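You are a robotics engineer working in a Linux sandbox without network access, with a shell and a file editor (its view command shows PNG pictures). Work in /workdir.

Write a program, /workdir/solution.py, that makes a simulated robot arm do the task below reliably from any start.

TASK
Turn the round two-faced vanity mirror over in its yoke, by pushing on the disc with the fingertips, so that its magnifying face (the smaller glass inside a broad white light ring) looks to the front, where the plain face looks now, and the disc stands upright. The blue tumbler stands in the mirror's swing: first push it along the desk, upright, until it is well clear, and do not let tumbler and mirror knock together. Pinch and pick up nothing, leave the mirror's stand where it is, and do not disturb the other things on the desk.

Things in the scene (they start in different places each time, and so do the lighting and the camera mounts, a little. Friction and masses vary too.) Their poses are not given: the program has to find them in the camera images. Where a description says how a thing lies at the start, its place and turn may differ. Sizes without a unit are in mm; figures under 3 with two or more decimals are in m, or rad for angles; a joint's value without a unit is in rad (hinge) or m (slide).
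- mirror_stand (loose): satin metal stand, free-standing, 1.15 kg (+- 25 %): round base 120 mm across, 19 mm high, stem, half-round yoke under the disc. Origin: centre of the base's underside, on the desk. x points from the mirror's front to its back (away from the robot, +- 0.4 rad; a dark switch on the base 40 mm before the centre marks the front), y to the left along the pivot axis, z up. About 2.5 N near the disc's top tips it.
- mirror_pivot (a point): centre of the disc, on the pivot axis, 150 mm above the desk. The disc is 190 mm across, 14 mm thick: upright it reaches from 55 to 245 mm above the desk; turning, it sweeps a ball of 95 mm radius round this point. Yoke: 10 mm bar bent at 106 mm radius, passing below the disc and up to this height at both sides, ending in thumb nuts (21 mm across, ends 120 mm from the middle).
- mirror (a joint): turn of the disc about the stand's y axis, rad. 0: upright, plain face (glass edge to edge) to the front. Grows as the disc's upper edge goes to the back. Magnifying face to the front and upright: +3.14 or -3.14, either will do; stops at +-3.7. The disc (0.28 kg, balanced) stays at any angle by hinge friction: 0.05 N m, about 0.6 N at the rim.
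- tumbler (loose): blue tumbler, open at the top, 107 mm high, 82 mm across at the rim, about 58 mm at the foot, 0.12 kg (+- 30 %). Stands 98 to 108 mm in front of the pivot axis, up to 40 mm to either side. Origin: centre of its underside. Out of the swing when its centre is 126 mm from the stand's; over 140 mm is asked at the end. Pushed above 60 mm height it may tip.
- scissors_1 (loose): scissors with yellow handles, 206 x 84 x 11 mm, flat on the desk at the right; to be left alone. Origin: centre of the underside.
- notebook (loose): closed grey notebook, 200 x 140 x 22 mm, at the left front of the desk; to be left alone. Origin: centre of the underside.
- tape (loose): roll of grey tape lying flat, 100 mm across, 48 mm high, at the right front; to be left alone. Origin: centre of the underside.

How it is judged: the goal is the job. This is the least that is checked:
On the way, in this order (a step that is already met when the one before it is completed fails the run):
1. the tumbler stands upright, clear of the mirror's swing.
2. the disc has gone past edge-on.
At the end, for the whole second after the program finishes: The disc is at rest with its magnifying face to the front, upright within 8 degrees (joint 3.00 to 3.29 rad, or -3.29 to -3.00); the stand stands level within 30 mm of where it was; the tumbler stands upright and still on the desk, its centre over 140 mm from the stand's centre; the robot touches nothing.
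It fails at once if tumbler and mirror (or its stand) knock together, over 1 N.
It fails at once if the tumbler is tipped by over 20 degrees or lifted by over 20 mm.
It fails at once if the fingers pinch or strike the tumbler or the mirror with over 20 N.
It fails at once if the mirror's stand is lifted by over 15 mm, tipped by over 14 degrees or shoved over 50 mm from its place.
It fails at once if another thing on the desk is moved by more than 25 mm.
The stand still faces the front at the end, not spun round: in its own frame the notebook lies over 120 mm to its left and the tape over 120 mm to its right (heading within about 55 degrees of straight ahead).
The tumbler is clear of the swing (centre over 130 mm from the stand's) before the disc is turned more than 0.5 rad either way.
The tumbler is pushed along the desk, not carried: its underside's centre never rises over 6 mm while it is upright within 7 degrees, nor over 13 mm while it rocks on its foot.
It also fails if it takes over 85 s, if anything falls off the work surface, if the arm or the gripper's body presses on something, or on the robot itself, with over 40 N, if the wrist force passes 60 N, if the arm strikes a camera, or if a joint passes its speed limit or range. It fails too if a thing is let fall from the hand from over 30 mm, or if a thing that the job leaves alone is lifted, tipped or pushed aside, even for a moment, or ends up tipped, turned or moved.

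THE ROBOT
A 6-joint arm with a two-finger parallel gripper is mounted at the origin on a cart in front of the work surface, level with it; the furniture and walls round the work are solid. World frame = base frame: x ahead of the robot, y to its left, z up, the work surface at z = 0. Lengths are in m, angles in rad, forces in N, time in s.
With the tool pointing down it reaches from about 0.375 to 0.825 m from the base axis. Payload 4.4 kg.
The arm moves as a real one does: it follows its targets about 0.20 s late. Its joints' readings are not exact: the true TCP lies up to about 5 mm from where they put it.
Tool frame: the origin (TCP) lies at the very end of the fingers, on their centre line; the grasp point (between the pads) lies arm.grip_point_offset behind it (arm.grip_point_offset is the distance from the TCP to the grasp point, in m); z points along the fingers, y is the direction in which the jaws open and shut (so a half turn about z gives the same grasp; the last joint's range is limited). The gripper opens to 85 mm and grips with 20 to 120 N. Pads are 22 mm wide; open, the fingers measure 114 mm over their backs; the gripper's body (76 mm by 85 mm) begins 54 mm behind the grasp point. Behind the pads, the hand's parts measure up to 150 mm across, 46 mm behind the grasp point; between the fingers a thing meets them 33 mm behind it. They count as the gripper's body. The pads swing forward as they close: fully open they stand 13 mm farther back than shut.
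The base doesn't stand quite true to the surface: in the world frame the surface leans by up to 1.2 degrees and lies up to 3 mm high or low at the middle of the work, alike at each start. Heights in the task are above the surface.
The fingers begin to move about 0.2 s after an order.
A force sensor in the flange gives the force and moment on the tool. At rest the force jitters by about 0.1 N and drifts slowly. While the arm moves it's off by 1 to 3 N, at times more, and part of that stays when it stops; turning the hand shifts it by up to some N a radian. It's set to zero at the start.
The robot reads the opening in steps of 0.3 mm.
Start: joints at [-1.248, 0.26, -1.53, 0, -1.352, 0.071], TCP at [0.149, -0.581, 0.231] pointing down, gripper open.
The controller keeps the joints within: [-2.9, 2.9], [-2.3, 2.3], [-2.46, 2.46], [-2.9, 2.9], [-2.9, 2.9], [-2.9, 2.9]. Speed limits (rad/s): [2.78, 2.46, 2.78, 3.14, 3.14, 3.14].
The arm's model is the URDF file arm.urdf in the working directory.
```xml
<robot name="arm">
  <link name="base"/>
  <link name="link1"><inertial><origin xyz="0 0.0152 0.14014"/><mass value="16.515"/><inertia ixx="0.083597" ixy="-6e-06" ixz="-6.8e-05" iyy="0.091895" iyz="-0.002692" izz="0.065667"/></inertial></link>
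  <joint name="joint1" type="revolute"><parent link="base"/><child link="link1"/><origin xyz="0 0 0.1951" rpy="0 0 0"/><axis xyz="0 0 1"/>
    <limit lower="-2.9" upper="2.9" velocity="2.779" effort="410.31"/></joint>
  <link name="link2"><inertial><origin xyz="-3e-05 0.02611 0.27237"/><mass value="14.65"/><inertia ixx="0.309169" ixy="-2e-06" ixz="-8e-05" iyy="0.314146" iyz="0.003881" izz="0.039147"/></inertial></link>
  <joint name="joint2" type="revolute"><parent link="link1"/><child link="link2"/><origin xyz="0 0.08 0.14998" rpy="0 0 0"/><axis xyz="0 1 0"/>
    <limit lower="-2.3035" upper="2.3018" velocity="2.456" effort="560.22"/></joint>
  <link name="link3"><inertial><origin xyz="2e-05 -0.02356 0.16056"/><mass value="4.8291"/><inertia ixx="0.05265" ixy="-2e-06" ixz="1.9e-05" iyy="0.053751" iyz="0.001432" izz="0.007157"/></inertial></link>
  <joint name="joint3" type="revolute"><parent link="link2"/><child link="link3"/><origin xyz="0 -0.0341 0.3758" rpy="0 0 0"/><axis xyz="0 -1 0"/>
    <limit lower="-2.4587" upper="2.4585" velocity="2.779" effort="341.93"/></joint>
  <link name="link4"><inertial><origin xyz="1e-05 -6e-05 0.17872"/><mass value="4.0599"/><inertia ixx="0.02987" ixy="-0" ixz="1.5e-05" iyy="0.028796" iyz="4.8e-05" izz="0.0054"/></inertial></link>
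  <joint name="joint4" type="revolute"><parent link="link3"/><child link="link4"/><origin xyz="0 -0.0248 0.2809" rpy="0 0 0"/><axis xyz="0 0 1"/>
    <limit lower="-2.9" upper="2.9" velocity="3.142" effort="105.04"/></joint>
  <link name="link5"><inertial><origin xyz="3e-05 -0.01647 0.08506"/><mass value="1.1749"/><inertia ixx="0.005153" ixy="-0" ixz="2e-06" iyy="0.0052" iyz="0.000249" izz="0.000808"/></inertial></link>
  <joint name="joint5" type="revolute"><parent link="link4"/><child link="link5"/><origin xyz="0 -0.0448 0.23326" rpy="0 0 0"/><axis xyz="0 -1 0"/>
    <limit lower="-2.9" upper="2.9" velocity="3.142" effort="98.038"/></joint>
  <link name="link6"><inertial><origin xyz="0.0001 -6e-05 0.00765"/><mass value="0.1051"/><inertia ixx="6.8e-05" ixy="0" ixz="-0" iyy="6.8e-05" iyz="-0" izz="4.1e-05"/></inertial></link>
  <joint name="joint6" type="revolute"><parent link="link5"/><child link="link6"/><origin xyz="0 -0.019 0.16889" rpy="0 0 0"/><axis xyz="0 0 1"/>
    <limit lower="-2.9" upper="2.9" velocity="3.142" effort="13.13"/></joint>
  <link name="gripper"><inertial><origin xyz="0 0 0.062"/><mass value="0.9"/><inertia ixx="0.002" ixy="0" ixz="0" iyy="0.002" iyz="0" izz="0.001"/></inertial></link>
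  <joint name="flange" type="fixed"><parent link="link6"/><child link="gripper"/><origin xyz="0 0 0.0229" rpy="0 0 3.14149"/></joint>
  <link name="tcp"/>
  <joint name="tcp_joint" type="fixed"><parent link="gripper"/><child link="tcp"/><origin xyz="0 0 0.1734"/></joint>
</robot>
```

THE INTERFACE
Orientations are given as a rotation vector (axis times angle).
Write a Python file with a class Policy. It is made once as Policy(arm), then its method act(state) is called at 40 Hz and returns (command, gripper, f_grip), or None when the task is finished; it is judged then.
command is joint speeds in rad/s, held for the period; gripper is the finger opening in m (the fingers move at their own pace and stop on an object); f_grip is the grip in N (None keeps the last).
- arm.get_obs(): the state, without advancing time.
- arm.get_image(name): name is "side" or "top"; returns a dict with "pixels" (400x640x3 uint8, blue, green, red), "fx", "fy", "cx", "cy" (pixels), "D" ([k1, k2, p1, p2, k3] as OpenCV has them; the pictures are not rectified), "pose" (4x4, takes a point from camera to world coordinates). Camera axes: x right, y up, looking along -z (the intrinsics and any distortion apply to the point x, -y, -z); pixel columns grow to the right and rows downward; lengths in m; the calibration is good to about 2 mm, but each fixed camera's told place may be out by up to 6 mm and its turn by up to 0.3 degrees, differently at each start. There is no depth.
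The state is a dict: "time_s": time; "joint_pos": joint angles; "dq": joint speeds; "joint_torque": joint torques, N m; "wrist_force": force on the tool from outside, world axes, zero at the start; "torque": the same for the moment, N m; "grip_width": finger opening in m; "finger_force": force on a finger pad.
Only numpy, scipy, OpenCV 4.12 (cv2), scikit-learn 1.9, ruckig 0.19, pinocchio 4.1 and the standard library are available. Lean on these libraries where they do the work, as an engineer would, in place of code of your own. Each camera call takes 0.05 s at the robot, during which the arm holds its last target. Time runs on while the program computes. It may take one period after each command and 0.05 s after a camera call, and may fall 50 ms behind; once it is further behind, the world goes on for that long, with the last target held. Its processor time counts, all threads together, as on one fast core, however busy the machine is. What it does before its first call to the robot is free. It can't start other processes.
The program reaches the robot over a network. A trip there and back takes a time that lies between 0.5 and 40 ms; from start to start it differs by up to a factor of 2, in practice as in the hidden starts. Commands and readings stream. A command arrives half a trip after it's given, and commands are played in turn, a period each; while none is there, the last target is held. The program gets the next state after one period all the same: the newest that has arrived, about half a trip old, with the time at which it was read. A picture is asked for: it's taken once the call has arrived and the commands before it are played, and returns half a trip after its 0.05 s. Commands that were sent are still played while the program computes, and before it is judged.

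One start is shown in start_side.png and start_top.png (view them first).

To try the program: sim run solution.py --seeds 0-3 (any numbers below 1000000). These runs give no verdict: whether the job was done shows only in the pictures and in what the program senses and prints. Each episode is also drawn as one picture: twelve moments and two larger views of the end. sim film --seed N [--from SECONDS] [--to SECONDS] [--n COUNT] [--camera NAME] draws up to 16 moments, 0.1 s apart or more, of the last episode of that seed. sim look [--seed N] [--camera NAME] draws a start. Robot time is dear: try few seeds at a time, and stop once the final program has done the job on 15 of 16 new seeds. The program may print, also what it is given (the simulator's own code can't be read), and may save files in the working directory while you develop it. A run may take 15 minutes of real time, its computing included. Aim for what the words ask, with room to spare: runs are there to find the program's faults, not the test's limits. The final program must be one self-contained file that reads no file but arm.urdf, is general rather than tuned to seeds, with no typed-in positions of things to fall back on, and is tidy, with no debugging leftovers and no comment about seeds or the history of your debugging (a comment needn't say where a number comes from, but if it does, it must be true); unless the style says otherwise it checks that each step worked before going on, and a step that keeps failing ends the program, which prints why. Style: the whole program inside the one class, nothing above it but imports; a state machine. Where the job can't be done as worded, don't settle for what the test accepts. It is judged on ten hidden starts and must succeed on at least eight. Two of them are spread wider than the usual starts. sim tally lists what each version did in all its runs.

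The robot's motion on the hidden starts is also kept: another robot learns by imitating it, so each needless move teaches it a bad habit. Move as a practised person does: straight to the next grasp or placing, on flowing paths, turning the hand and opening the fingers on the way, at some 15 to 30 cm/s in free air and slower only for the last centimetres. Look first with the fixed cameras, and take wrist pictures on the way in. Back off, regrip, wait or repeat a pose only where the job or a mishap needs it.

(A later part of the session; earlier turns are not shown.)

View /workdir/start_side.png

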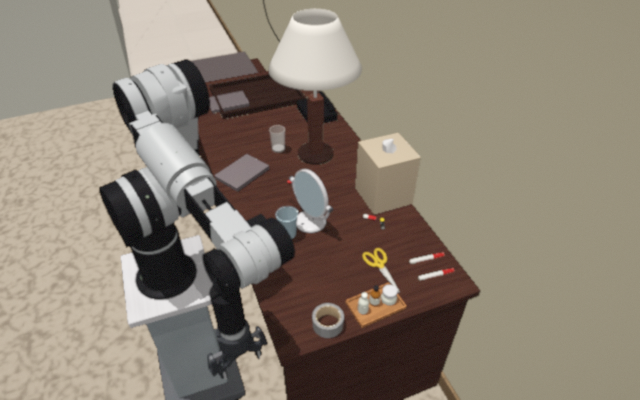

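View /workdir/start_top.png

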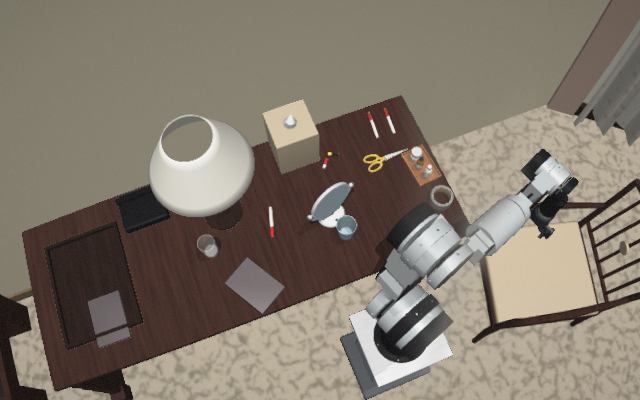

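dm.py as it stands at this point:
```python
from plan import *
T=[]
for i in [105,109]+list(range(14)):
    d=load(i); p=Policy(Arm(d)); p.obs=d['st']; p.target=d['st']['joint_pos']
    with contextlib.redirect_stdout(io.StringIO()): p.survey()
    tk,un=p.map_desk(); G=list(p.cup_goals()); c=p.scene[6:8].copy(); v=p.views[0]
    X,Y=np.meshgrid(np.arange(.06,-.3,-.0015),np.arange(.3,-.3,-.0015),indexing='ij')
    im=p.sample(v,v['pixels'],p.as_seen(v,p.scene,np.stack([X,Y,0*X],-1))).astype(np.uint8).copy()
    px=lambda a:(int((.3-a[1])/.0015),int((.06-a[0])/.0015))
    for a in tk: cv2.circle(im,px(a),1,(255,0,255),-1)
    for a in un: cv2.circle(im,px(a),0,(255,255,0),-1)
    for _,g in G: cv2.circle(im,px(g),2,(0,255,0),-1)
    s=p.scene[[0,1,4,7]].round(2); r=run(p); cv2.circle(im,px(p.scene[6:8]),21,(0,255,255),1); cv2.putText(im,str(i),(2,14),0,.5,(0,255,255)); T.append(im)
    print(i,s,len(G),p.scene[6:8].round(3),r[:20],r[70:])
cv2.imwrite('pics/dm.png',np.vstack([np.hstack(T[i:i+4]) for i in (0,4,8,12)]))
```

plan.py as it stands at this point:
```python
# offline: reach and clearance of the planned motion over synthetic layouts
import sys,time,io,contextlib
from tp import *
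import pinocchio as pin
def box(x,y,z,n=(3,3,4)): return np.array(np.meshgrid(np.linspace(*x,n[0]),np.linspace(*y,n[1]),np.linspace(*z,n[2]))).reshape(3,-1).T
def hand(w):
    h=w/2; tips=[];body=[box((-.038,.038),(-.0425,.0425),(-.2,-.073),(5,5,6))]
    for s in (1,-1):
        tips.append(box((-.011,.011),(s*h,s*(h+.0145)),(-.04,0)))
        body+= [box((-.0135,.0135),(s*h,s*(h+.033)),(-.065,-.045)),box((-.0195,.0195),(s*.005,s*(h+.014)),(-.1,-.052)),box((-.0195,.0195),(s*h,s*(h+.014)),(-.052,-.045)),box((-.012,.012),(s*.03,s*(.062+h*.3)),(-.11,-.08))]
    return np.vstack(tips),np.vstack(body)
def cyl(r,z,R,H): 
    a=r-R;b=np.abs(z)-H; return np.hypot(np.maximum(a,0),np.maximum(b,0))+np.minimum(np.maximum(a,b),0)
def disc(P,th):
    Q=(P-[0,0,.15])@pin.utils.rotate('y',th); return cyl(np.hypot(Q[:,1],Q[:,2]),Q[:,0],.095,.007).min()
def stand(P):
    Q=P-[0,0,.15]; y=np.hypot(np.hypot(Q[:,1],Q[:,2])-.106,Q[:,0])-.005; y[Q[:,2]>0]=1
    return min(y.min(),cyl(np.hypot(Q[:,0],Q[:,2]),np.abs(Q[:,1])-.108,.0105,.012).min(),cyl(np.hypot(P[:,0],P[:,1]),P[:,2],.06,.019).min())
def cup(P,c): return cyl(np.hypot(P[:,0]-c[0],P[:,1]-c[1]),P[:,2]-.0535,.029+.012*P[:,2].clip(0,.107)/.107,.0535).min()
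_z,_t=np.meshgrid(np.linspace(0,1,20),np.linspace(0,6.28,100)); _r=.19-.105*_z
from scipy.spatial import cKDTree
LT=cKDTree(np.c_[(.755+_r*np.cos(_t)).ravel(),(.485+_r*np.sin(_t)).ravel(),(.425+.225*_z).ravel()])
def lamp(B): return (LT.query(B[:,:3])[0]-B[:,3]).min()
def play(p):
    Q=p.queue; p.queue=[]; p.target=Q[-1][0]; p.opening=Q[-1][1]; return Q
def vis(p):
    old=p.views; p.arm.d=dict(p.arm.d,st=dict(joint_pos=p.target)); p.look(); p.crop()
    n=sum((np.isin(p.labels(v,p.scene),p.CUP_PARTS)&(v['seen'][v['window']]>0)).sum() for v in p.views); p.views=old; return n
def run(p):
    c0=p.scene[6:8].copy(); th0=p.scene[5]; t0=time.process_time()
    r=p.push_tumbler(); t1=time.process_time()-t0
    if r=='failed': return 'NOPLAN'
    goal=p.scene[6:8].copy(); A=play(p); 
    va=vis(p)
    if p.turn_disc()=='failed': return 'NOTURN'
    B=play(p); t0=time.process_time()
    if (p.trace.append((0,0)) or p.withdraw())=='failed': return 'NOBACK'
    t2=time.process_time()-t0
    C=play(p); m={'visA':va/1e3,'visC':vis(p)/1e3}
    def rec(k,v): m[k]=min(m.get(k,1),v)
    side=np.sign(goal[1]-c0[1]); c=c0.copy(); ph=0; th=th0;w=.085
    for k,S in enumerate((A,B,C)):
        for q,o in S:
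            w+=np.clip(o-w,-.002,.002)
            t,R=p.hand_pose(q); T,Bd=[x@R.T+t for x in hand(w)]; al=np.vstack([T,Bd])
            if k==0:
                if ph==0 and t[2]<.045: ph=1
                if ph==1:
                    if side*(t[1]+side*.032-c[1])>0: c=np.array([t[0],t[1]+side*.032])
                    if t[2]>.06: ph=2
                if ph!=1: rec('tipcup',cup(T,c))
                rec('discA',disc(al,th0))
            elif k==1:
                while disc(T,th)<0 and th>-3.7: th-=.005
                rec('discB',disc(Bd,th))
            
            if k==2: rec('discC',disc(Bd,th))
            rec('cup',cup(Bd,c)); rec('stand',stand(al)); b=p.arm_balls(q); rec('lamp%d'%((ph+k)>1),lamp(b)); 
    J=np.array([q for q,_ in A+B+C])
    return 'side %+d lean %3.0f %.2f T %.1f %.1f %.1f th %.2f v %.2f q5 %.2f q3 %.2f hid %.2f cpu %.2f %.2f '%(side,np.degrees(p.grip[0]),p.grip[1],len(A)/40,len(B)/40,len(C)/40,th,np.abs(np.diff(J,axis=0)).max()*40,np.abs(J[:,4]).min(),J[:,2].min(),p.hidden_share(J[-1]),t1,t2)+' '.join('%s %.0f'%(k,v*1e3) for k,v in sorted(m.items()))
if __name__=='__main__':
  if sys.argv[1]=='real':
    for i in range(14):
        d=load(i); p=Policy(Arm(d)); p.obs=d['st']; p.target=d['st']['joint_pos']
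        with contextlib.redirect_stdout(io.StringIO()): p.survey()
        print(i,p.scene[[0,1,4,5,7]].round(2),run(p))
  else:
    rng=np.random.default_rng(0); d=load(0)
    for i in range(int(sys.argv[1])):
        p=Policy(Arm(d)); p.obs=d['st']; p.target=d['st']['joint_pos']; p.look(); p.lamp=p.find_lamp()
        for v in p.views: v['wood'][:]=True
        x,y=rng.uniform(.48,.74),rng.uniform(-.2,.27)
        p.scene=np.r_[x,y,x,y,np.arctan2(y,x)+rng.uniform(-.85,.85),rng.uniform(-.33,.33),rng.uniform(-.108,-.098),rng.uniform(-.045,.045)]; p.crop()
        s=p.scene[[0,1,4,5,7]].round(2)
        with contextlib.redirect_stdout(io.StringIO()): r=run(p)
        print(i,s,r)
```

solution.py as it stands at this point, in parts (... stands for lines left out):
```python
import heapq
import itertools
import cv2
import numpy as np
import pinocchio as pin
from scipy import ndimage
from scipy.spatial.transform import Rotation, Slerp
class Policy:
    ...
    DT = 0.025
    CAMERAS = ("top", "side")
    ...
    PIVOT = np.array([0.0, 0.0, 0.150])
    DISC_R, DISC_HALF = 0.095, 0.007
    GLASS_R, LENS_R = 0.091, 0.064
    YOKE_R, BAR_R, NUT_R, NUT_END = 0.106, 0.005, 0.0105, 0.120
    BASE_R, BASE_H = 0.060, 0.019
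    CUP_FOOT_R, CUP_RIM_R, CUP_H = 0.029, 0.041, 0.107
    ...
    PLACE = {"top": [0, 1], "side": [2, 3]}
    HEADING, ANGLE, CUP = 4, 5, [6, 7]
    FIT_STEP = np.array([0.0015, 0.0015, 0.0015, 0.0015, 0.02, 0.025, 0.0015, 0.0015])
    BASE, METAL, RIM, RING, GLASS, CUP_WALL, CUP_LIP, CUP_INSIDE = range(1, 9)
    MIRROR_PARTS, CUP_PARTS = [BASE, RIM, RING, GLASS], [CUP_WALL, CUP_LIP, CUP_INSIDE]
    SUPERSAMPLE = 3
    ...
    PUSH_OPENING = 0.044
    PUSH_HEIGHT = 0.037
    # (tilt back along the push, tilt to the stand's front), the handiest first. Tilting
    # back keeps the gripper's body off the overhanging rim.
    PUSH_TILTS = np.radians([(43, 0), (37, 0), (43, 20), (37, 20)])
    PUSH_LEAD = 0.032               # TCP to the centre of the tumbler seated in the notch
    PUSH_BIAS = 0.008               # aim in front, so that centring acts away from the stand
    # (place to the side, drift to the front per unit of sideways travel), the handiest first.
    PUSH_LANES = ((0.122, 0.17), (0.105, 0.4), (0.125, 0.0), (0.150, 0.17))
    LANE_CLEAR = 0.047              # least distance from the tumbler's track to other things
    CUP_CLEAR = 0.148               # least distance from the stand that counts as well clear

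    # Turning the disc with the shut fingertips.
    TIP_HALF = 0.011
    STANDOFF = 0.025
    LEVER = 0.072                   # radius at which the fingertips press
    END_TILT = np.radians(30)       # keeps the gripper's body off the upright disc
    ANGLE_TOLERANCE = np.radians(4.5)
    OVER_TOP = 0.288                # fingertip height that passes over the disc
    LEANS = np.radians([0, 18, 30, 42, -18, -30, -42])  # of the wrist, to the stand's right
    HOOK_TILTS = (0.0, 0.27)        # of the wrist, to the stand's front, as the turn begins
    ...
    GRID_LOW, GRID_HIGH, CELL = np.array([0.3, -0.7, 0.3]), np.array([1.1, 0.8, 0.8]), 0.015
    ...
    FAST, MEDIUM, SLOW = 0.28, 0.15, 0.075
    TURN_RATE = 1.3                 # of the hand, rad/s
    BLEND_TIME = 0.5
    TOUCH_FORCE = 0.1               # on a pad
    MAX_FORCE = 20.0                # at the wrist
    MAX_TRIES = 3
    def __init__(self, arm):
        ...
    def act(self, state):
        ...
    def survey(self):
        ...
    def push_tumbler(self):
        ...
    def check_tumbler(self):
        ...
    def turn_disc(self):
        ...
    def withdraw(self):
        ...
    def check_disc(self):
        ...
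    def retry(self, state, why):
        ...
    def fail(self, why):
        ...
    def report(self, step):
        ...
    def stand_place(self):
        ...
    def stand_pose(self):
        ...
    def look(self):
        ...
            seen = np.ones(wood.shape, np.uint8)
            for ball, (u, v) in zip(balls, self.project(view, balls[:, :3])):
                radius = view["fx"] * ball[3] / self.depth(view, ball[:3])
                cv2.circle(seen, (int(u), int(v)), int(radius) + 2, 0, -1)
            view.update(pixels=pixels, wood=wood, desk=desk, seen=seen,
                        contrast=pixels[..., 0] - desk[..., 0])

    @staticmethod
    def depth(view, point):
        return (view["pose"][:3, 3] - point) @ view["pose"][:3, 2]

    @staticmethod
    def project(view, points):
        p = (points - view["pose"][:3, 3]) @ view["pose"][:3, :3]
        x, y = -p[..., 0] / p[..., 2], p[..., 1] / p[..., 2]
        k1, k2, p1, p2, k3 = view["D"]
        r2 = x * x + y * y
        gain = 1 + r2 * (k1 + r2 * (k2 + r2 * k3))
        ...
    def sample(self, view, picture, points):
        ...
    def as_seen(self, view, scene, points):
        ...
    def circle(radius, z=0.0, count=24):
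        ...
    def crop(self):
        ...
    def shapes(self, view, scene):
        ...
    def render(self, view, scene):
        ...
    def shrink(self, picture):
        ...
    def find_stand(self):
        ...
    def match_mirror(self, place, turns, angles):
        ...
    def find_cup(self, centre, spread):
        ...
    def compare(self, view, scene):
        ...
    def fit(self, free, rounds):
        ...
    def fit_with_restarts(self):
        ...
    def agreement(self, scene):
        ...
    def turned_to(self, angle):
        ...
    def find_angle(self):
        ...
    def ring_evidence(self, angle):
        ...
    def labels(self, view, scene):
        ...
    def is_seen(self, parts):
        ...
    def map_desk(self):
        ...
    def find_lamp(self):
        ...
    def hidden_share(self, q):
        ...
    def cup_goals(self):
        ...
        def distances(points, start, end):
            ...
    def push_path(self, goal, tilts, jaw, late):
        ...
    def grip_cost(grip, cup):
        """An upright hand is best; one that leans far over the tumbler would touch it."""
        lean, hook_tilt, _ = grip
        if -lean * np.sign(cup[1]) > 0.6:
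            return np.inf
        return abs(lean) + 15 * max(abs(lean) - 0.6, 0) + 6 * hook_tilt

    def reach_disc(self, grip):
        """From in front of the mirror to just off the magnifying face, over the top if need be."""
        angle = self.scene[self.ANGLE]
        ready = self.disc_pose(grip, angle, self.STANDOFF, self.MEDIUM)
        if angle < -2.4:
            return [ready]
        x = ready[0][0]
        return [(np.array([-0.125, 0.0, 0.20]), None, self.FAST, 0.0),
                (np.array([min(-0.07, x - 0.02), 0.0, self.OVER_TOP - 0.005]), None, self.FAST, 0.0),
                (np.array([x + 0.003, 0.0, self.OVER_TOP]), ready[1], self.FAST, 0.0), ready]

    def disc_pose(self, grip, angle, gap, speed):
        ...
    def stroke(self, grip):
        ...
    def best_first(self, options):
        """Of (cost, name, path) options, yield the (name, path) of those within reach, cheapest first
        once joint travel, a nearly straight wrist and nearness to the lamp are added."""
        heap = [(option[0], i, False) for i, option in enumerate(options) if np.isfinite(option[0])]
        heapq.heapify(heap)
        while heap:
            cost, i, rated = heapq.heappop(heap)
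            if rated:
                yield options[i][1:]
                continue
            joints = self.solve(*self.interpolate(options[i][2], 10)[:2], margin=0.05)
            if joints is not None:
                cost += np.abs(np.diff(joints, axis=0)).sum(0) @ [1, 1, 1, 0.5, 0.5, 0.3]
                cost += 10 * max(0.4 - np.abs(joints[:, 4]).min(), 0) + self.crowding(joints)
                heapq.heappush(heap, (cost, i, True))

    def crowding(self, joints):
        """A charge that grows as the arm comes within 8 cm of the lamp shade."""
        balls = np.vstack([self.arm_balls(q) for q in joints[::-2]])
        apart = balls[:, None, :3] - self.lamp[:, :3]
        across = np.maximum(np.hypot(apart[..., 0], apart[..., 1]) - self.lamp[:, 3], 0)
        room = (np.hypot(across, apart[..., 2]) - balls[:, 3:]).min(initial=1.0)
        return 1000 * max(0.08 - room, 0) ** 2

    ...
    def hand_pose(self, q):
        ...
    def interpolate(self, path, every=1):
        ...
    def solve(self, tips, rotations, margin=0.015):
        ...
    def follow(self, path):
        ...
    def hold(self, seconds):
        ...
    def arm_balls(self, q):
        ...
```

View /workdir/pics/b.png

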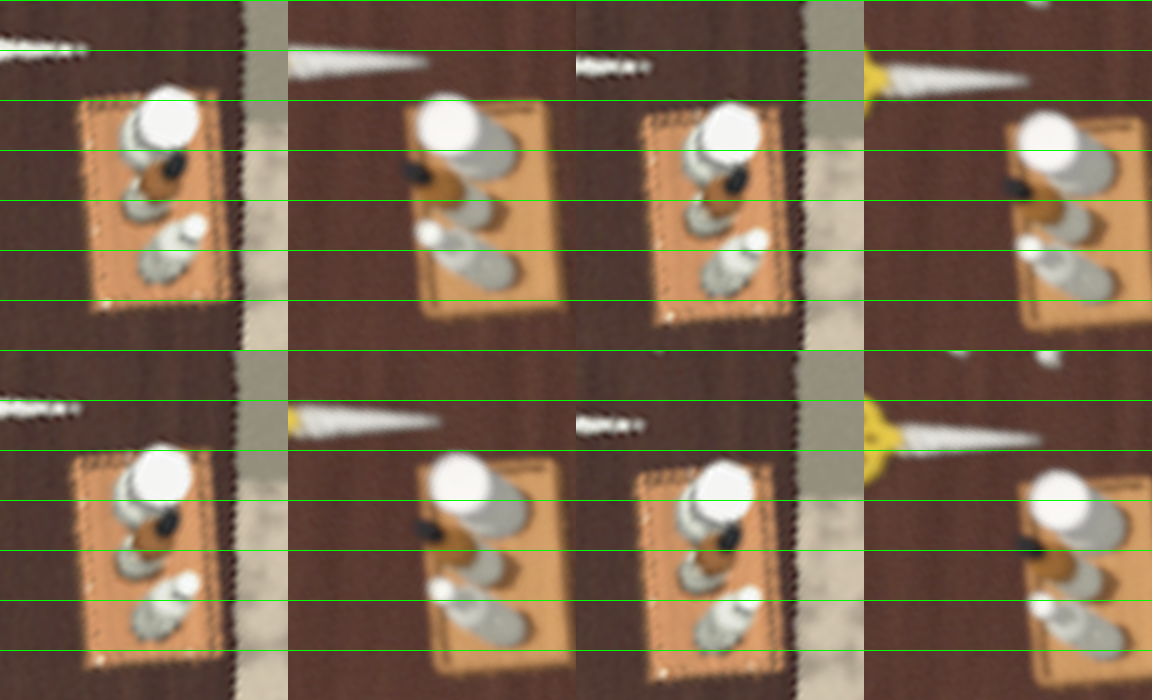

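```bash
cd /workdir; export OMP_NUM_THREADS=1; python - <<'E'
s=open('plan.py').read()
s=s.replace("def play(p):","""CL=[(.675,-.385,.027,.06),(.63,-.372,.018,.09),(.58,-.39,.018,.09),(.45,-.35,.05,.05)]+[(.575+.125*t,.338-.028*t,.009,.02) for t in np.linspace(0,1,9)]
def clutter(p,P):
    R,o=p.stand_pose(); W=P@R.T+o
    return min(cyl(np.hypot(W[:,0]-x,W[:,1]-y),W[:,2],r,h).min() for x,y,r,h in CL)
def fake_map(p):
    g=np.mgrid[-.28:0:.004,-.26:.26:.004,0:1].reshape(3,-1).T; R,o=p.stand_pose(); W=g@R.T+o
    m=(W[:,0]<.27)|((abs(W[:,0]-.635)<.088)&(W[:,1]<-.315))|(np.hypot(W[:,0]-.41,W[:,1]-.5)<.11)
    for x,y,r,h in CL: m|=np.hypot(W[:,0]-x,W[:,1]-y)<r+.002
    return g[m][:,:2],np.zeros((0,2))
def play(p):""").replace("            rec('cup',cup(Bd,c))","            if t[2]<.13: rec('clut',clutter(p,al))\n            rec('cup',cup(Bd,c))").replace("        s=p.scene[[0,1,4,5,7]].round(2)","        p.map_desk=lambda p=p:fake_map(p)\n        s=p.scene[[0,1,4,5,7]].round(2)")
s=s.replace("rng.uniform(.48,.74),rng.uniform(-.2,.27)","rng.uniform(.5,.73),rng.uniform(-.18,.24)").replace("np.arctan2(y,x)+rng.uniform(-.85,.85)","(np.arctan2(y,x)+rng.uniform(-.8,.8) if i%2 else rng.uniform(-.55,.45))")
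open('plan.py','w').write(s)
E
python plan.py 300 > o.txt; grep -E 'NO|lamp. (-|[0-1]?[0-9] )|(cup|discA|discB|discC|stand) (-|[0-4]( |$))|clut (-|[0-9] )' o.txt; grep -c 'side -1' o.txt
```

```text
15 [ 0.71  0.23 -0.47  0.24  0.04] NOPLAN
17 [ 0.68  0.21 -0.08  0.03  0.04] side -1 lean  30 0.27 T 10.2 3.3 1.2 th -3.14 v 1.00 q5 0.40 q3 -2.26 hid 0.05 cpu 0.39 0.02 clut 13 cup 10 discA 17 discB 13 discC 13 lamp0 81 lamp1 12 stand 18 tipcup 19 visA 966 visC 863
37 [ 0.52 -0.15  0.31  0.09 -0.03] side +1 lean  18 0.00 T 7.5 3.2 1.4 th -3.15 v 0.96 q5 1.01 q3 -2.03 hid 0.02 cpu 0.17 0.02 clut 8 cup 13 discA 25 discB 13 discC 13 lamp0 462 lamp1 409 stand 23 tipcup 20 visA 662 visC 1073
45 [ 0.67  0.18 -0.32  0.13  0.04] side -1 lean   0 0.27 T 10.0 3.4 1.2 th -3.15 v 2.05 q5 0.61 q3 -2.24 hid 0.05 cpu 0.39 0.02 clut 4 cup 5 discA 16 discB 13 discC 13 lamp0 51 lamp1 37 stand 32 tipcup 18 visA 601 visC 848
105 [ 0.56  0.21 -0.4  -0.21  0.02] side +1 lean -30 0.00 T 8.5 3.0 1.5 th -3.14 v 1.35 q5 0.61 q3 -2.42 hid 0.05 cpu 0.30 0.02 clut 42 cup 3 discA 11 discB 13 discC 13 lamp0 173 lamp1 -57 stand 18 tipcup 20 visA 882 visC 389
109 [ 0.7   0.19 -0.41 -0.32 -0.01] side -1 lean   0 0.27 T 9.2 3.0 1.2 th -3.14 v 2.00 q5 0.69 q3 -2.18 hid 0.03 cpu 0.37 0.02 clut 17 cup 10 discA 25 discB 13 discC 13 lamp0 8 lamp1 -8 stand 31 tipcup 19 visA 552 visC 814
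110 [ 0.72 -0.15  0.23 -0.02 -0.01] side +1 lean   0 0.00 T 7.9 3.2 1.4 th -3.15 v 1.12 q5 0.59 q3 -1.81 hid 0.13 cpu 0.24 0.02 clut 8 cup 12 discA 25 discB 13 discC 13 lamp0 390 lamp1 293 stand 28 tipcup 20 visA 662 visC 1024
127 [ 0.73  0.21 -0.06  0.21  0.04] side -1 lean  18 0.27 T 10.1 3.4 1.2 th -3.14 v 0.96 q5 0.34 q3 -2.22 hid 0.05 cpu 0.44 0.02 clut 7 cup 10 discA 15 discB 11 discC 13 lamp0 50 lamp1 -26 stand 23 tipcup 19 visA 844 visC 569
130 [ 0.58 -0.17  0.38 -0.17 -0.01] side +1 lean  18 0.00 T 7.4 3.1 1.4 th -3.14 v 1.04 q5 1.07 q3 -1.81 hid 0.05 cpu 0.21 0.02 clut -5 cup 13 discA 24 discB 13 discC 13 lamp0 432 lamp1 440 stand 23 tipcup 19 visA 667 visC 941
144 [ 0.7   0.19 -0.    0.14  0.03] side -1 lean  18 0.27 T 9.8 3.4 1.2 th -3.14 v 0.98 q5 0.37 q3 -2.26 hid 0.05 cpu 0.41 0.02 clut 33 cup 10 discA 16 discB 12 discC 13 lamp0 88 lamp1 15 stand 23 tipcup 19 visA 793 visC 593
176 [ 0.56  0.22 -0.44  0.18 -0.02] side -1 lean   0 0.00 T 8.9 3.3 1.2 th -3.14 v 1.86 q5 0.74 q3 -2.24 hid 0.03 cpu 0.34 0.02 clut 54 cup 13 discA 24 discB 13 discC 13 lamp0 46 lamp1 13 stand 24 tipcup 21 visA 893 visC 612
198 [ 0.64  0.21 -0.49  0.03  0.02] side -1 lean   0 0.27 T 9.6 3.3 1.2 th -3.15 v 2.00 q5 0.76 q3 -2.25 hid 0.03 cpu 0.34 0.02 clut 8 cup 5 discA 18 discB 13 discC 13 lamp0 49 lamp1 35 stand 32 tipcup 18 visA 884 visC 596
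242 [ 0.57 -0.16  0.45 -0.05 -0.02] side +1 lean  18 0.00 T 7.6 3.1 1.4 th -3.15 v 1.05 q5 1.09 q3 -1.82 hid 0.05 cpu 0.22 0.02 clut 1 cup 13 discA 25 discB 13 discC 13 lamp0 422 lamp1 410 stand 23 tipcup 19 visA 667 visC 912
243 [ 0.53 -0.1  -0.96  0.12 -0.04] side -1 lean -18 0.00 T 7.8 3.3 1.2 th -3.15 v 1.10 q5 1.06 q3 -2.07 hid 0.03 cpu 0.29 0.02 clut 216 cup 13 discA 23 discB 13 discC 13 lamp0 19 lamp1 51 stand 15 tipcup 21 visA 661 visC 661
254 [ 0.73  0.22 -0.55 -0.28 -0.03] side -1 lean  18 0.27 T 9.4 3.0 1.2 th -3.14 v 2.20 q5 0.41 q3 -2.16 hid 0.05 cpu 0.27 0.02 clut -1 cup 5 discA 24 discB 13 discC 13 lamp0 -27 lamp1 -50 stand 23 tipcup 18 visA 920 visC 517
259 [ 0.71 -0.18  0.53 -0.23  0.02] side +1 lean   0 0.00 T 7.4 3.0 1.4 th -3.15 v 1.32 q5 0.82 q3 -1.62 hid 0.07 cpu 0.23 0.02 clut -10 cup 5 discA 25 discB 13 discC 13 lamp0 412 lamp1 325 stand 31 tipcup 17 visA 657 visC 924
272 [ 0.7   0.12 -0.4  -0.26 -0.01] side -1 lean   0 0.27 T 8.9 3.0 1.2 th -3.14 v 2.06 q5 0.61 q3 -2.19 hid 0.05 cpu 0.37 0.02 clut 48 cup 5 discA 25 discB 13 discC 13 lamp0 34 lamp1 14 stand 32 tipcup 18 visA 576 visC 859
278 [ 0.72  0.23  0.05  0.27 -0.02] side -1 lean  18 0.27 T 9.2 3.5 1.4 th -3.15 v 0.96 q5 0.39 q3 -2.25 hid 0.03 cpu 0.37 0.02 clut 33 cup 10 discA 14 discB 10 discC 13 lamp0 87 lamp1 -7 stand 23 tipcup 19 visA 765 visC 550
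24
```

```bash
cd /workdir; export OMP_NUM_THREADS=1; python - <<'E'
s=open('solution.py').read()
s=s.replace("((0.122, 0.17), (0.105, 0.4), (0.125, 0.0), (0.150, 0.17))","((0.122, 0.17), (0.105, 0.4), (0.125, 0.0), (0.150, 0.17), (0.075, 0.62))")
a=s.index("    @staticmethod\n    def grip_cost"); b=s.index("    def reach_disc")
s=s[:a]+'''    def grip_cost(self, grip, cup):
        """An upright hand is best; infinite if the gripper's body would end up at the tumbler's rim."""
        lean, hook_tilt, _ = grip
        tip, rotation, _, _ = self.disc_pose(grip, -np.pi, self.STANDOFF / 2, 0.0)
        body = np.array([*itertools.product((-0.038, 0.038), (-0.043, 0, 0.043), (-0.073, -0.11)),
                         *itertools.product((-0.012, 0.012), (-0.064, 0.064), (-0.085,))])
        body = tip + body @ rotation.T
        across = np.linalg.norm(body[:, :2] - cup, axis=1) - self.CUP_RIM_R
        if np.maximum(across, body[:, 2] - self.CUP_H).min() < 0.012:
            return np.inf
        return abs(lean) + 15 * max(abs(lean) - 0.6, 0) + 6 * hook_tilt

'''+s[b:]
s=s.replace("return 1000 * max(0.08 - room, 0) ** 2","return 1000 * max(0.08 - room, 0) ** 2 if room > 0 else np.inf").replace("8 cm of the lamp shade.","8 cm of the lamp shade; infinite on touching.")
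s=s.replace('''                heapq.heappush(heap, (cost, i, True))
''','''                if np.isfinite(cost):
                    heapq.heappush(heap, (cost, i, True))
''')
open('solution.py','w').write(s)
E
python plan.py 300 > o.txt; grep -E 'NO|lamp. (-|[0-1]?[0-9] )|(cup|discA|discB|discC|stand) (-|[0-4]( |$))|clut (-|[0-9] )' o.txt; grep -c 'side -1' o.txt; python dm.py | cut -c1-75; awk 'length>110' solution.py
```

```text
15 [ 0.71  0.23 -0.47  0.24  0.04] NOPLAN
17 [ 0.68  0.21 -0.08  0.03  0.04] side -1 lean  30 0.27 T 10.2 3.3 1.2 th -3.14 v 1.00 q5 0.40 q3 -2.26 hid 0.05 cpu 0.45 0.02 clut 13 cup 10 discA 17 discB 13 discC 13 lamp0 81 lamp1 12 stand 18 tipcup 19 visA 966 visC 863
37 [ 0.52 -0.15  0.31  0.09 -0.03] side +1 lean  18 0.00 T 7.5 3.2 1.4 th -3.15 v 0.96 q5 1.01 q3 -2.03 hid 0.02 cpu 0.18 0.02 clut 8 cup 13 discA 25 discB 13 discC 13 lamp0 462 lamp1 409 stand 23 tipcup 20 visA 662 visC 1073
45 [ 0.67  0.18 -0.32  0.13  0.04] side -1 lean   0 0.27 T 10.0 3.4 1.2 th -3.15 v 2.05 q5 0.61 q3 -2.24 hid 0.05 cpu 0.42 0.02 clut 4 cup 5 discA 16 discB 13 discC 13 lamp0 51 lamp1 37 stand 32 tipcup 18 visA 601 visC 848
109 [ 0.7   0.19 -0.41 -0.32 -0.01] side -1 lean   0 0.27 T 9.2 3.0 1.2 th -3.14 v 2.00 q5 0.69 q3 -2.18 hid 0.03 cpu 0.40 0.02 clut 17 cup 10 discA 25 discB 13 discC 13 lamp0 8 lamp1 -8 stand 31 tipcup 19 visA 552 visC 814
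110 [ 0.72 -0.15  0.23 -0.02 -0.01] side +1 lean   0 0.00 T 7.9 3.2 1.4 th -3.15 v 1.12 q5 0.59 q3 -1.81 hid 0.13 cpu 0.27 0.02 clut 8 cup 12 discA 25 discB 13 discC 13 lamp0 390 lamp1 293 stand 28 tipcup 20 visA 662 visC 1024
127 [ 0.73  0.21 -0.06  0.21  0.04] side -1 lean  18 0.27 T 10.1 3.4 1.2 th -3.14 v 0.96 q5 0.34 q3 -2.26 hid 0.05 cpu 0.72 0.02 clut 7 cup 5 discA 15 discB 11 discC 13 lamp0 71 lamp1 -2 stand 23 tipcup 18 visA 844 visC 569
130 [ 0.58 -0.17  0.38 -0.17 -0.01] side +1 lean  18 0.00 T 7.4 3.1 1.4 th -3.14 v 1.04 q5 1.07 q3 -1.81 hid 0.05 cpu 0.21 0.02 clut -5 cup 13 discA 24 discB 13 discC 13 lamp0 432 lamp1 440 stand 23 tipcup 19 visA 667 visC 941
176 [ 0.56  0.22 -0.44  0.18 -0.02] side -1 lean   0 0.00 T 8.9 3.3 1.2 th -3.14 v 1.86 q5 0.74 q3 -2.24 hid 0.03 cpu 0.39 0.02 clut 54 cup 13 discA 24 discB 13 discC 13 lamp0 46 lamp1 13 stand 24 tipcup 21 visA 893 visC 612
198 [ 0.64  0.21 -0.49  0.03  0.02] side -1 lean   0 0.27 T 9.6 3.3 1.2 th -3.15 v 2.00 q5 0.76 q3 -2.25 hid 0.03 cpu 0.40 0.02 clut 8 cup 5 discA 18 discB 13 discC 13 lamp0 49 lamp1 35 stand 32 tipcup 18 visA 884 visC 596
242 [ 0.57 -0.16  0.45 -0.05 -0.02] side +1 lean  18 0.00 T 7.6 3.1 1.4 th -3.15 v 1.05 q5 1.09 q3 -1.82 hid 0.05 cpu 0.25 0.02 clut 1 cup 13 discA 25 discB 13 discC 13 lamp0 422 lamp1 410 stand 23 tipcup 19 visA 667 visC 912
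243 [ 0.53 -0.1  -0.96  0.12 -0.04] side -1 lean -18 0.00 T 7.8 3.3 1.2 th -3.15 v 1.10 q5 1.06 q3 -2.07 hid 0.03 cpu 0.32 0.02 clut 216 cup 13 discA 23 discB 13 discC 13 lamp0 19 lamp1 51 stand 15 tipcup 21 visA 661 visC 661
254 [ 0.73  0.22 -0.55 -0.28 -0.03] NOPLAN
259 [ 0.71 -0.18  0.53 -0.23  0.02] side +1 lean   0 0.00 T 7.4 3.0 1.4 th -3.15 v 1.32 q5 0.82 q3 -1.62 hid 0.07 cpu 0.23 0.02 clut -10 cup 5 discA 25 discB 13 discC 13 lamp0 412 lamp1 325 stand 31 tipcup 17 visA 657 visC 924
278 [ 0.72  0.23  0.05  0.27 -0.02] side -1 lean  18 0.27 T 9.1 3.5 1.4 th -3.15 v 0.96 q5 0.39 q3 -2.25 hid 0.03 cpu 0.49 0.02 clut 33 cup 10 discA 14 discB 10 discC 13 lamp0 87 lamp1 -4 stand 23 tipcup 19 visA 862 visC 543
17
105 [ 0.61  0.18  0.02 -0.02] 10 [-0.137  0.122] side +1 lean  30 0.0 id 0.
109 [ 0.63  0.14 -0.34 -0.02] 7 [-0.173  0.075] side +1 lean   0 0.2 id 0.0
0 [ 0.62 -0.01 -0.23  0.03] 10 [-0.124  0.122] side +1 lean  30 0.0 id 0.05
1 [ 0.56  0.23  0.93 -0.01] 10 [-0.135  0.122] side +1 lean  18 0.2 id 0.03
2 [0.56 0.07 0.07 0.02] 10 [-0.128  0.122] side +1 lean  18 0.0 id 0.00 cpu
3 [ 0.66 -0.12 -0.14 -0.01] 10 [-0.137  0.122] side +1 lean  18 0.0 id 0.00
4 [ 0.62 -0.09 -0.47 -0.01] 10 [-0.133  0.122] side +1 lean  30 0.0 id 0.00
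5 [ 0.67 -0.05 -0.21 -0.01] 10 [-0.14   0.122] side +1 lean  18 0.0 id 0.05
6 [ 0.59 -0.13  0.02  0.01] 9 [-0.125  0.122] side +1 lean   0 0.0 id 0.08 
7 [ 0.61 -0.05 -0.78  0.03] 10 [-0.129  0.122] side +1 lean   0 0.0 id 0.02
8 [ 0.52  0.03 -0.25 -0.01] 10 [-0.129  0.122] side +1 lean -18 0.0 id 0.02
9 [ 0.7  -0.15 -0.01  0.03] 9 [-0.125  0.122] side +1 lean   0 0.0 id 0.12 
10 [ 0.55  0.07 -0.06 -0.03] 10 [-0.137  0.122] side +1 lean  30 0.0 id 0.0
11 [ 0.55 -0.01 -0.5   0.03] 10 [-0.131  0.122] side +1 lean   0 0.0 id 0.0
12 [ 0.64  0.06 -0.54 -0.02] 10 [-0.138  0.122] side +1 lean   0 0.0 id 0.0
13 [ 0.72  0.09 -0.01  0.04] 10 [-0.131  0.122] side +1 lean  18 0.0 id 0.0
```

```bash
cd /workdir; sim run solution.py --seeds 109 | grep -v printed; cp $(ls -t pics/film_*_109.png | head -1) pics/last.png
```

View /workdir/pics/last.png

```text
seed 109: ran (15.44 s, 0.9 s of it while the program computed)
  peaks (forces smoothed over 0.04 s; joint_speed as a share of its limit): {'wrist_N': 1.3, 'joint_speed': 0.3}
    Found: disc at 0.08 rad, tumbler 106 mm from the stand, stand 0 mm from its place.
    Pushed: disc at 0.08 rad, tumbler 183 mm from the stand, stand 0 mm from its place.
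    Turned: disc at -3.09 rad, tumbler 182 mm from the stand, stand 1 mm from its place.
seed 109 drawn, picture: /workdir/pics/film_45_109.png
1 run
```

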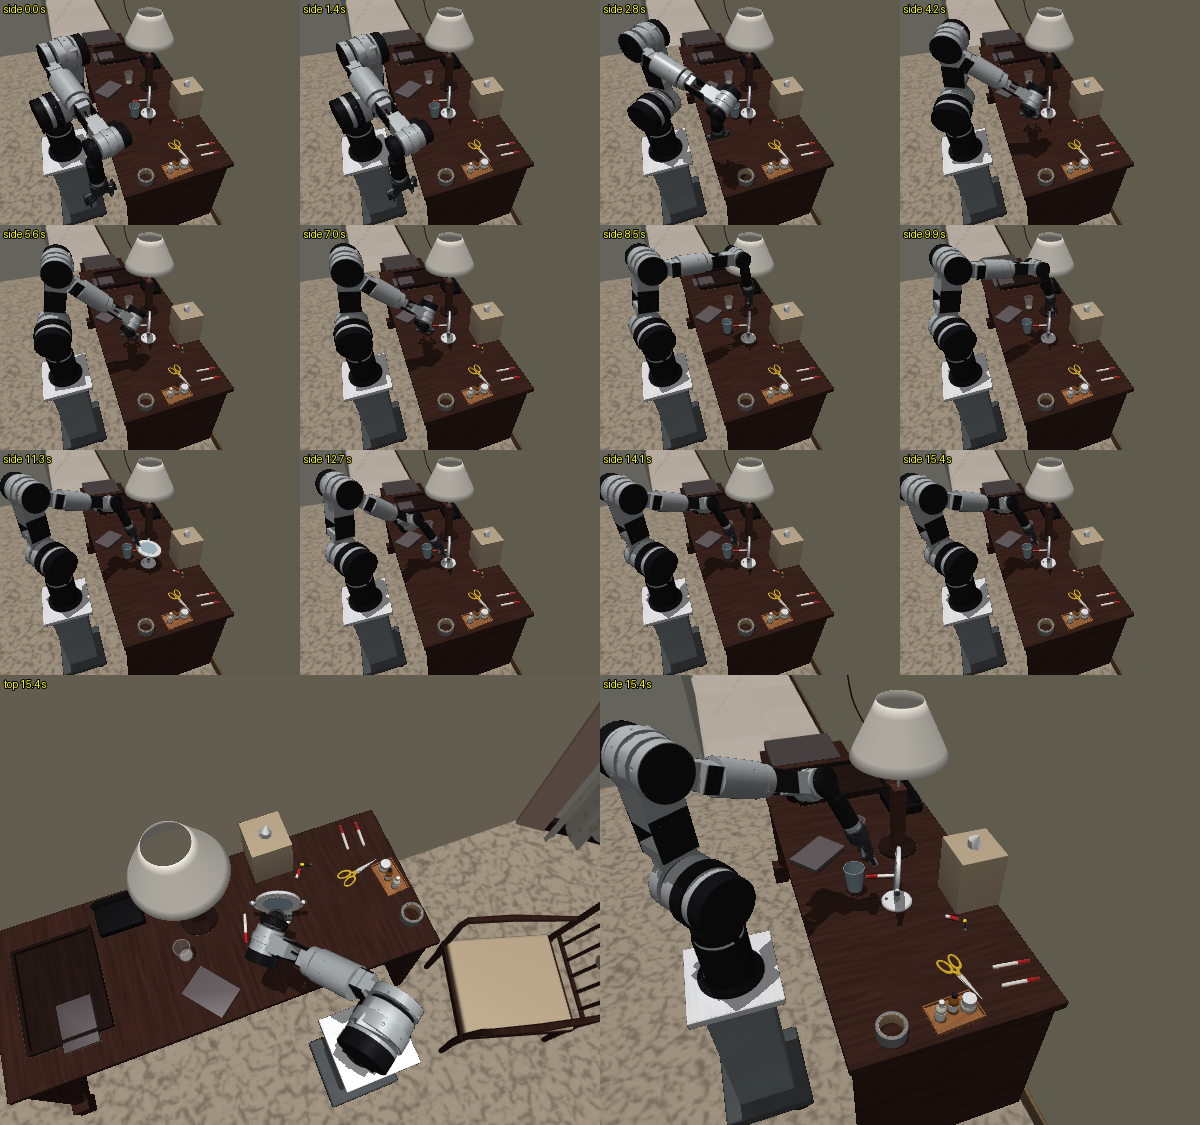

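```bash
cd /workdir; sim run solution.py --seeds 200-207 | grep -v -e printed -e drawn -e Pushed
```

```text
seed 200: ran (15.03 s, 0.93 s of it while the program computed)
  peaks (forces smoothed over 0.04 s; joint_speed as a share of its limit): {'wrist_N': 1.52, 'joint_speed': 0.33}
    Found: disc at -0.19 rad, tumbler 103 mm from the stand, stand 0 mm from its place.
    Turned: disc at -3.16 rad, tumbler 183 mm from the stand, stand 1 mm from its place.
seed 201: ran (15.36 s, 0.81 s of it while the program computed)
  peaks (forces smoothed over 0.04 s; joint_speed as a share of its limit): {'wrist_N': 1.44, 'joint_speed': 0.28}
    Found: disc at 0.22 rad, tumbler 102 mm from the stand, stand 0 mm from its place.
    Turned: disc at -3.19 rad, tumbler 171 mm from the stand, stand 1 mm from its place.
seed 202: ran (14.39 s, 0.85 s of it while the program computed)
  peaks (forces smoothed over 0.04 s; joint_speed as a share of its limit): {'wrist_N': 1.59, 'joint_speed': 0.24}
    Found: disc at -0.10 rad, tumbler 104 mm from the stand, stand 0 mm from its place.
    Turned: disc at -3.16 rad, tumbler 176 mm from the stand, stand 1 mm from its place.
seed 203: ran (14.97 s, 0.9 s of it while the program computed)
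  peaks (forces smoothed over 0.04 s; joint_speed as a share of its limit): {'wrist_N': 1.48, 'joint_speed': 0.32}
    Found: disc at 0.15 rad, tumbler 109 mm from the stand, stand 0 mm from its place.
    Turned: disc at -3.13 rad, tumbler 178 mm from the stand, stand 1 mm from its place.
seed 204: ran (15.71 s, 0.97 s of it while the program computed)
  peaks (forces smoothed over 0.04 s; joint_speed as a share of its limit): {'wrist_N': 1.42, 'joint_speed': 0.31}
    Found: disc at 0.28 rad, tumbler 111 mm from the stand, stand 0 mm from its place.
    Turned: disc at -3.14 rad, tumbler 181 mm from the stand, stand 0 mm from its place.
seed 205: ran (14.7 s, 0.81 s of it while the program computed)
  peaks (forces smoothed over 0.04 s; joint_speed as a share of its limit): {'wrist_N': 1.47, 'joint_speed': 0.29}
    Found: disc at -0.02 rad, tumbler 109 mm from the stand, stand 0 mm from its place.
    Turned: disc at -3.15 rad, tumbler 181 mm from the stand, stand 1 mm from its place.
seed 206: ran (14.89 s, 0.97 s of it while the program computed)
  peaks (forces smoothed over 0.04 s; joint_speed as a share of its limit): {'wrist_N': 1.4, 'joint_speed': 0.31}
    Found: disc at 0.10 rad, tumbler 104 mm from the stand, stand 0 mm from its place.
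    Turned: disc at -3.16 rad, tumbler 176 mm from the stand, stand 1 mm from its place.
seed 207: ran (15.03 s, 0.88 s of it while the program computed)
  peaks (forces smoothed over 0.04 s; joint_speed as a share of its limit): {'wrist_N': 1.47, 'joint_speed': 0.3}
    Found: disc at 0.11 rad, tumbler 102 mm from the stand, stand 0 mm from its place.
    Turned: disc at -3.14 rad, tumbler 174 mm from the stand, stand 2 mm from its place.
8 run
```

```bash
cd /workdir; sim run solution.py --seeds 208-215 | grep -v -e printed -e drawn -e Pushed; python - <<'E'
import cv2,glob,numpy as np
T=[]
for s in range(200,216):
    a=cv2.imread(glob.glob(f'pics/film_*_{s}.png')[0])
    t=np.hstack([a[675+140:675+320,190:460],a[675+150:675+330,790:1020]]).astype(float)
    t=(255*(t/255)**.7).astype(np.uint8); cv2.putText(t,str(s),(2,14),0,.5,(0,255,255)); T.append(t)
cv2.imwrite('pics/ends.png',cv2.resize(np.vstack([np.hstack(T[i:i+3] if i<15 else [T[15],T[15]*0,T[15]*0]) for i in range(0,16,3)]),None,fx=1.3,fy=1.3,interpolation=cv2.INTER_CUBIC))
E
sim tally solution.py; grep -n -i -E 'seed|debug|print|open\(' solution.py; head -12 solution.py
```

View /workdir/pics/ends.png

```text
seed 208: ran (14.89 s, 0.82 s of it while the program computed)
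  peaks (forces smoothed over 0.04 s; joint_speed as a share of its limit): {'wrist_N': 1.5, 'joint_speed': 0.29}
    Found: disc at -0.08 rad, tumbler 102 mm from the stand, stand 0 mm from its place.
    Turned: disc at -3.20 rad, tumbler 165 mm from the stand, stand 1 mm from its place.
seed 209: ran (14.9 s, 0.88 s of it while the program computed)
  peaks (forces smoothed over 0.04 s; joint_speed as a share of its limit): {'wrist_N': 1.54, 'joint_speed': 0.33}
    Found: disc at -0.17 rad, tumbler 111 mm from the stand, stand 0 mm from its place.
    Turned: disc at -3.19 rad, tumbler 176 mm from the stand, stand 1 mm from its place.
seed 210: ran (15.45 s, 0.91 s of it while the program computed)
  peaks (forces smoothed over 0.04 s; joint_speed as a share of its limit): {'wrist_N': 1.43, 'joint_speed': 0.34}
    Found: disc at 0.20 rad, tumbler 109 mm from the stand, stand 0 mm from its place.
    Turned: disc at -3.19 rad, tumbler 179 mm from the stand, stand 0 mm from its place.
seed 211: ran (13.78 s, 0.81 s of it while the program computed)
  peaks (forces smoothed over 0.04 s; joint_speed as a share of its limit): {'wrist_N': 1.49, 'joint_speed': 0.25}
    Found: disc at -0.16 rad, tumbler 112 mm from the stand, stand 0 mm from its place.
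    Turned: disc at -3.11 rad, tumbler 170 mm from the stand, stand 2 mm from its place.
seed 212: ran (14.63 s, 0.87 s of it while the program computed)
  peaks (forces smoothed over 0.04 s; joint_speed as a share of its limit): {'wrist_N': 1.44, 'joint_speed': 0.28}
    Found: disc at -0.10 rad, tumbler 110 mm from the stand, stand 0 mm from its place.
    Turned: disc at -3.16 rad, tumbler 179 mm from the stand, stand 1 mm from its place.
seed 213: ran (14.45 s, 0.78 s of it while the program computed)
  peaks (forces smoothed over 0.04 s; joint_speed as a share of its limit): {'wrist_N': 1.52, 'joint_speed': 0.26}
    Found: disc at -0.08 rad, tumbler 107 mm from the stand, stand 0 mm from its place.
    Turned: disc at -3.11 rad, tumbler 173 mm from the stand, stand 1 mm from its place.
seed 214: ran (14.37 s, 0.86 s of it while the program computed)
  peaks (forces smoothed over 0.04 s; joint_speed as a share of its limit): {'wrist_N': 1.4, 'joint_speed': 0.3}
    Found: disc at 0.01 rad, tumbler 109 mm from the stand, stand 0 mm from its place.
    Turned: disc at -3.17 rad, tumbler 170 mm from the stand, stand 2 mm from its place.
seed 215: ran (14.98 s, 0.92 s of it while the program computed)
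  peaks (forces smoothed over 0.04 s; joint_speed as a share of its limit): {'wrist_N': 1.61, 'joint_speed': 0.25}
    Found: disc at 0.22 rad, tumbler 110 mm from the stand, stand 0 mm from its place.
    Turned: disc at -3.19 rad, tumbler 183 mm from the stand, stand 0 mm from its place.
8 run
version 1, cap.py: 2 runs, on seeds 0-1; peak wrist force 0 N, highest fall 0 mm, largest shift of a thing to be left alone 0 mm
version 2, cap.py: 14 runs, on seeds 2-13,105,109; peak wrist force 0 N, highest fall 0 mm, largest shift of a thing to be left alone 0 mm
version 3, dev.py: 2 runs, on seeds 0-1; peak wrist force 2 N, highest fall 0 mm, largest shift of a thing to be left alone 0 mm
version 4, dev.py: 6 runs, on seeds 4-5,7-8,11,13; peak wrist force 2 N, highest fall 0 mm, largest shift of a thing to be left alone 0 mm
version 5, f1.py: 1 runs, on seeds 2; peak wrist force 2 N, highest fall 0 mm, largest shift of a thing to be left alone 0 mm
version 6, f2.py: 1 runs, on seeds 3; peak wrist force 30 N, highest fall 0 mm, largest shift of a thing to be left alone 100 mm
version 7, f2.py: 1 runs, on seeds 3; peak wrist force 2 N, highest fall 0 mm, largest shift of a thing to be left alone 0 mm
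version 8, f3.py: 1 runs, on seeds 6; peak wrist force 2 N, highest fall 0 mm, largest shift of a thing to be left alone 0 mm
version 9, solution.py: 16 runs, on seeds 100-115; peak wrist force 25 N, highest fall 0 mm, largest shift of a thing to be left alone 0 mm
version 10, solution.py as it stands: 17 runs, on seeds 109,200-215; peak wrist force 2 N, highest fall 0 mm, largest shift of a thing to be left alone 0 mm
222:        print(f"Giving up: {why}.")
226:        print(f"{step}: disc at {self.scene[self.ANGLE]:.2f} rad, tumbler "
import heapq
import itertools

import cv2
import numpy as np
import pinocchio as pin
from scipy import ndimage
from scipy.spatial.transform import Rotation, Slerp


class Policy:
    """Pushes the tumbler aside, then turns the vanity mirror over in one stroke.
```

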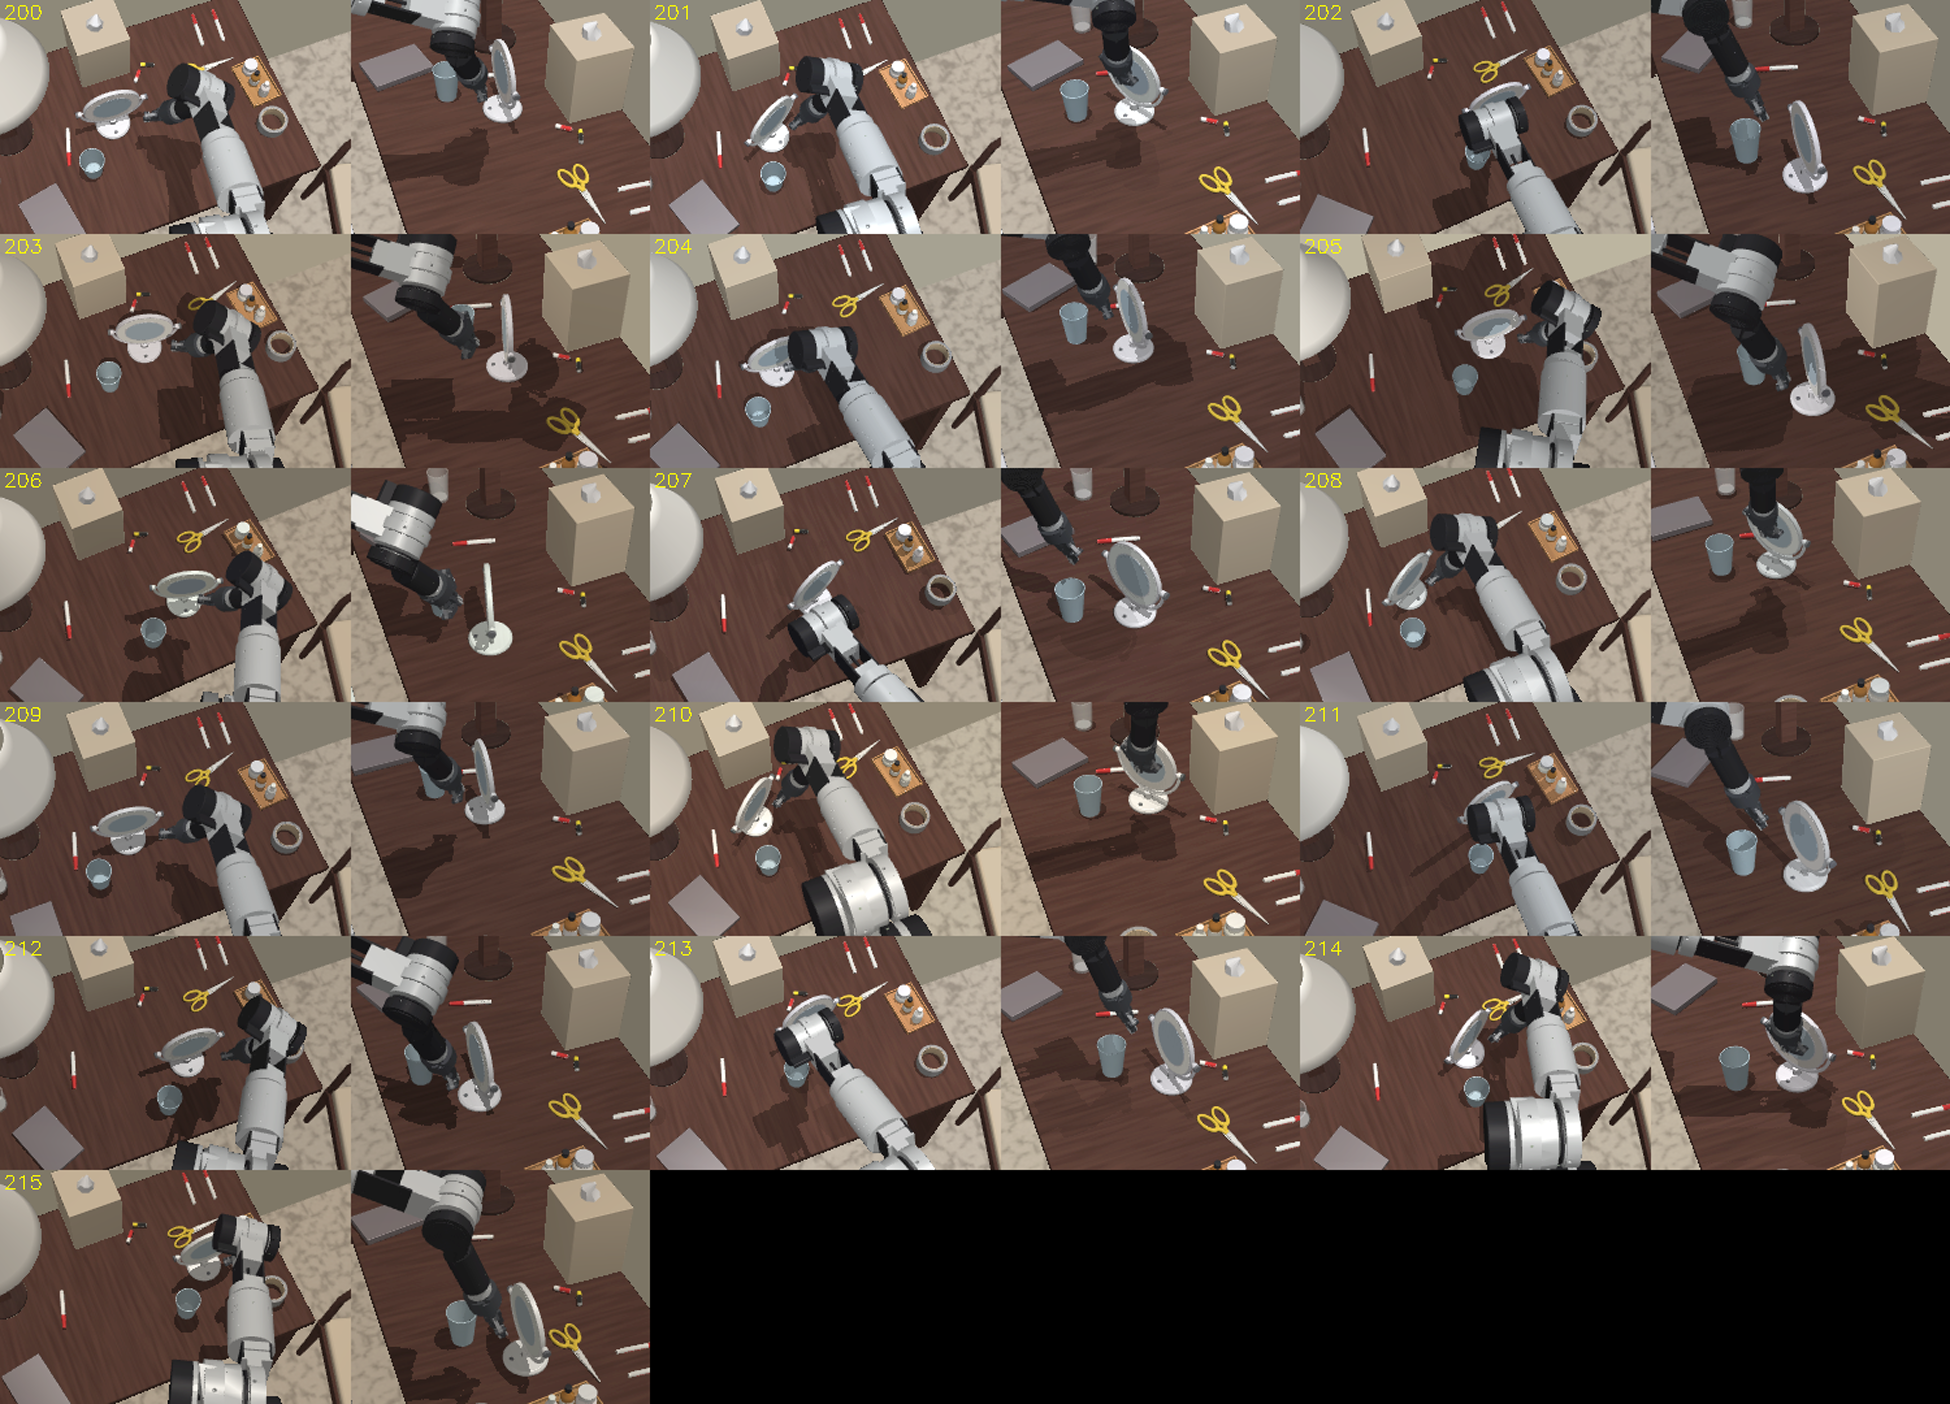

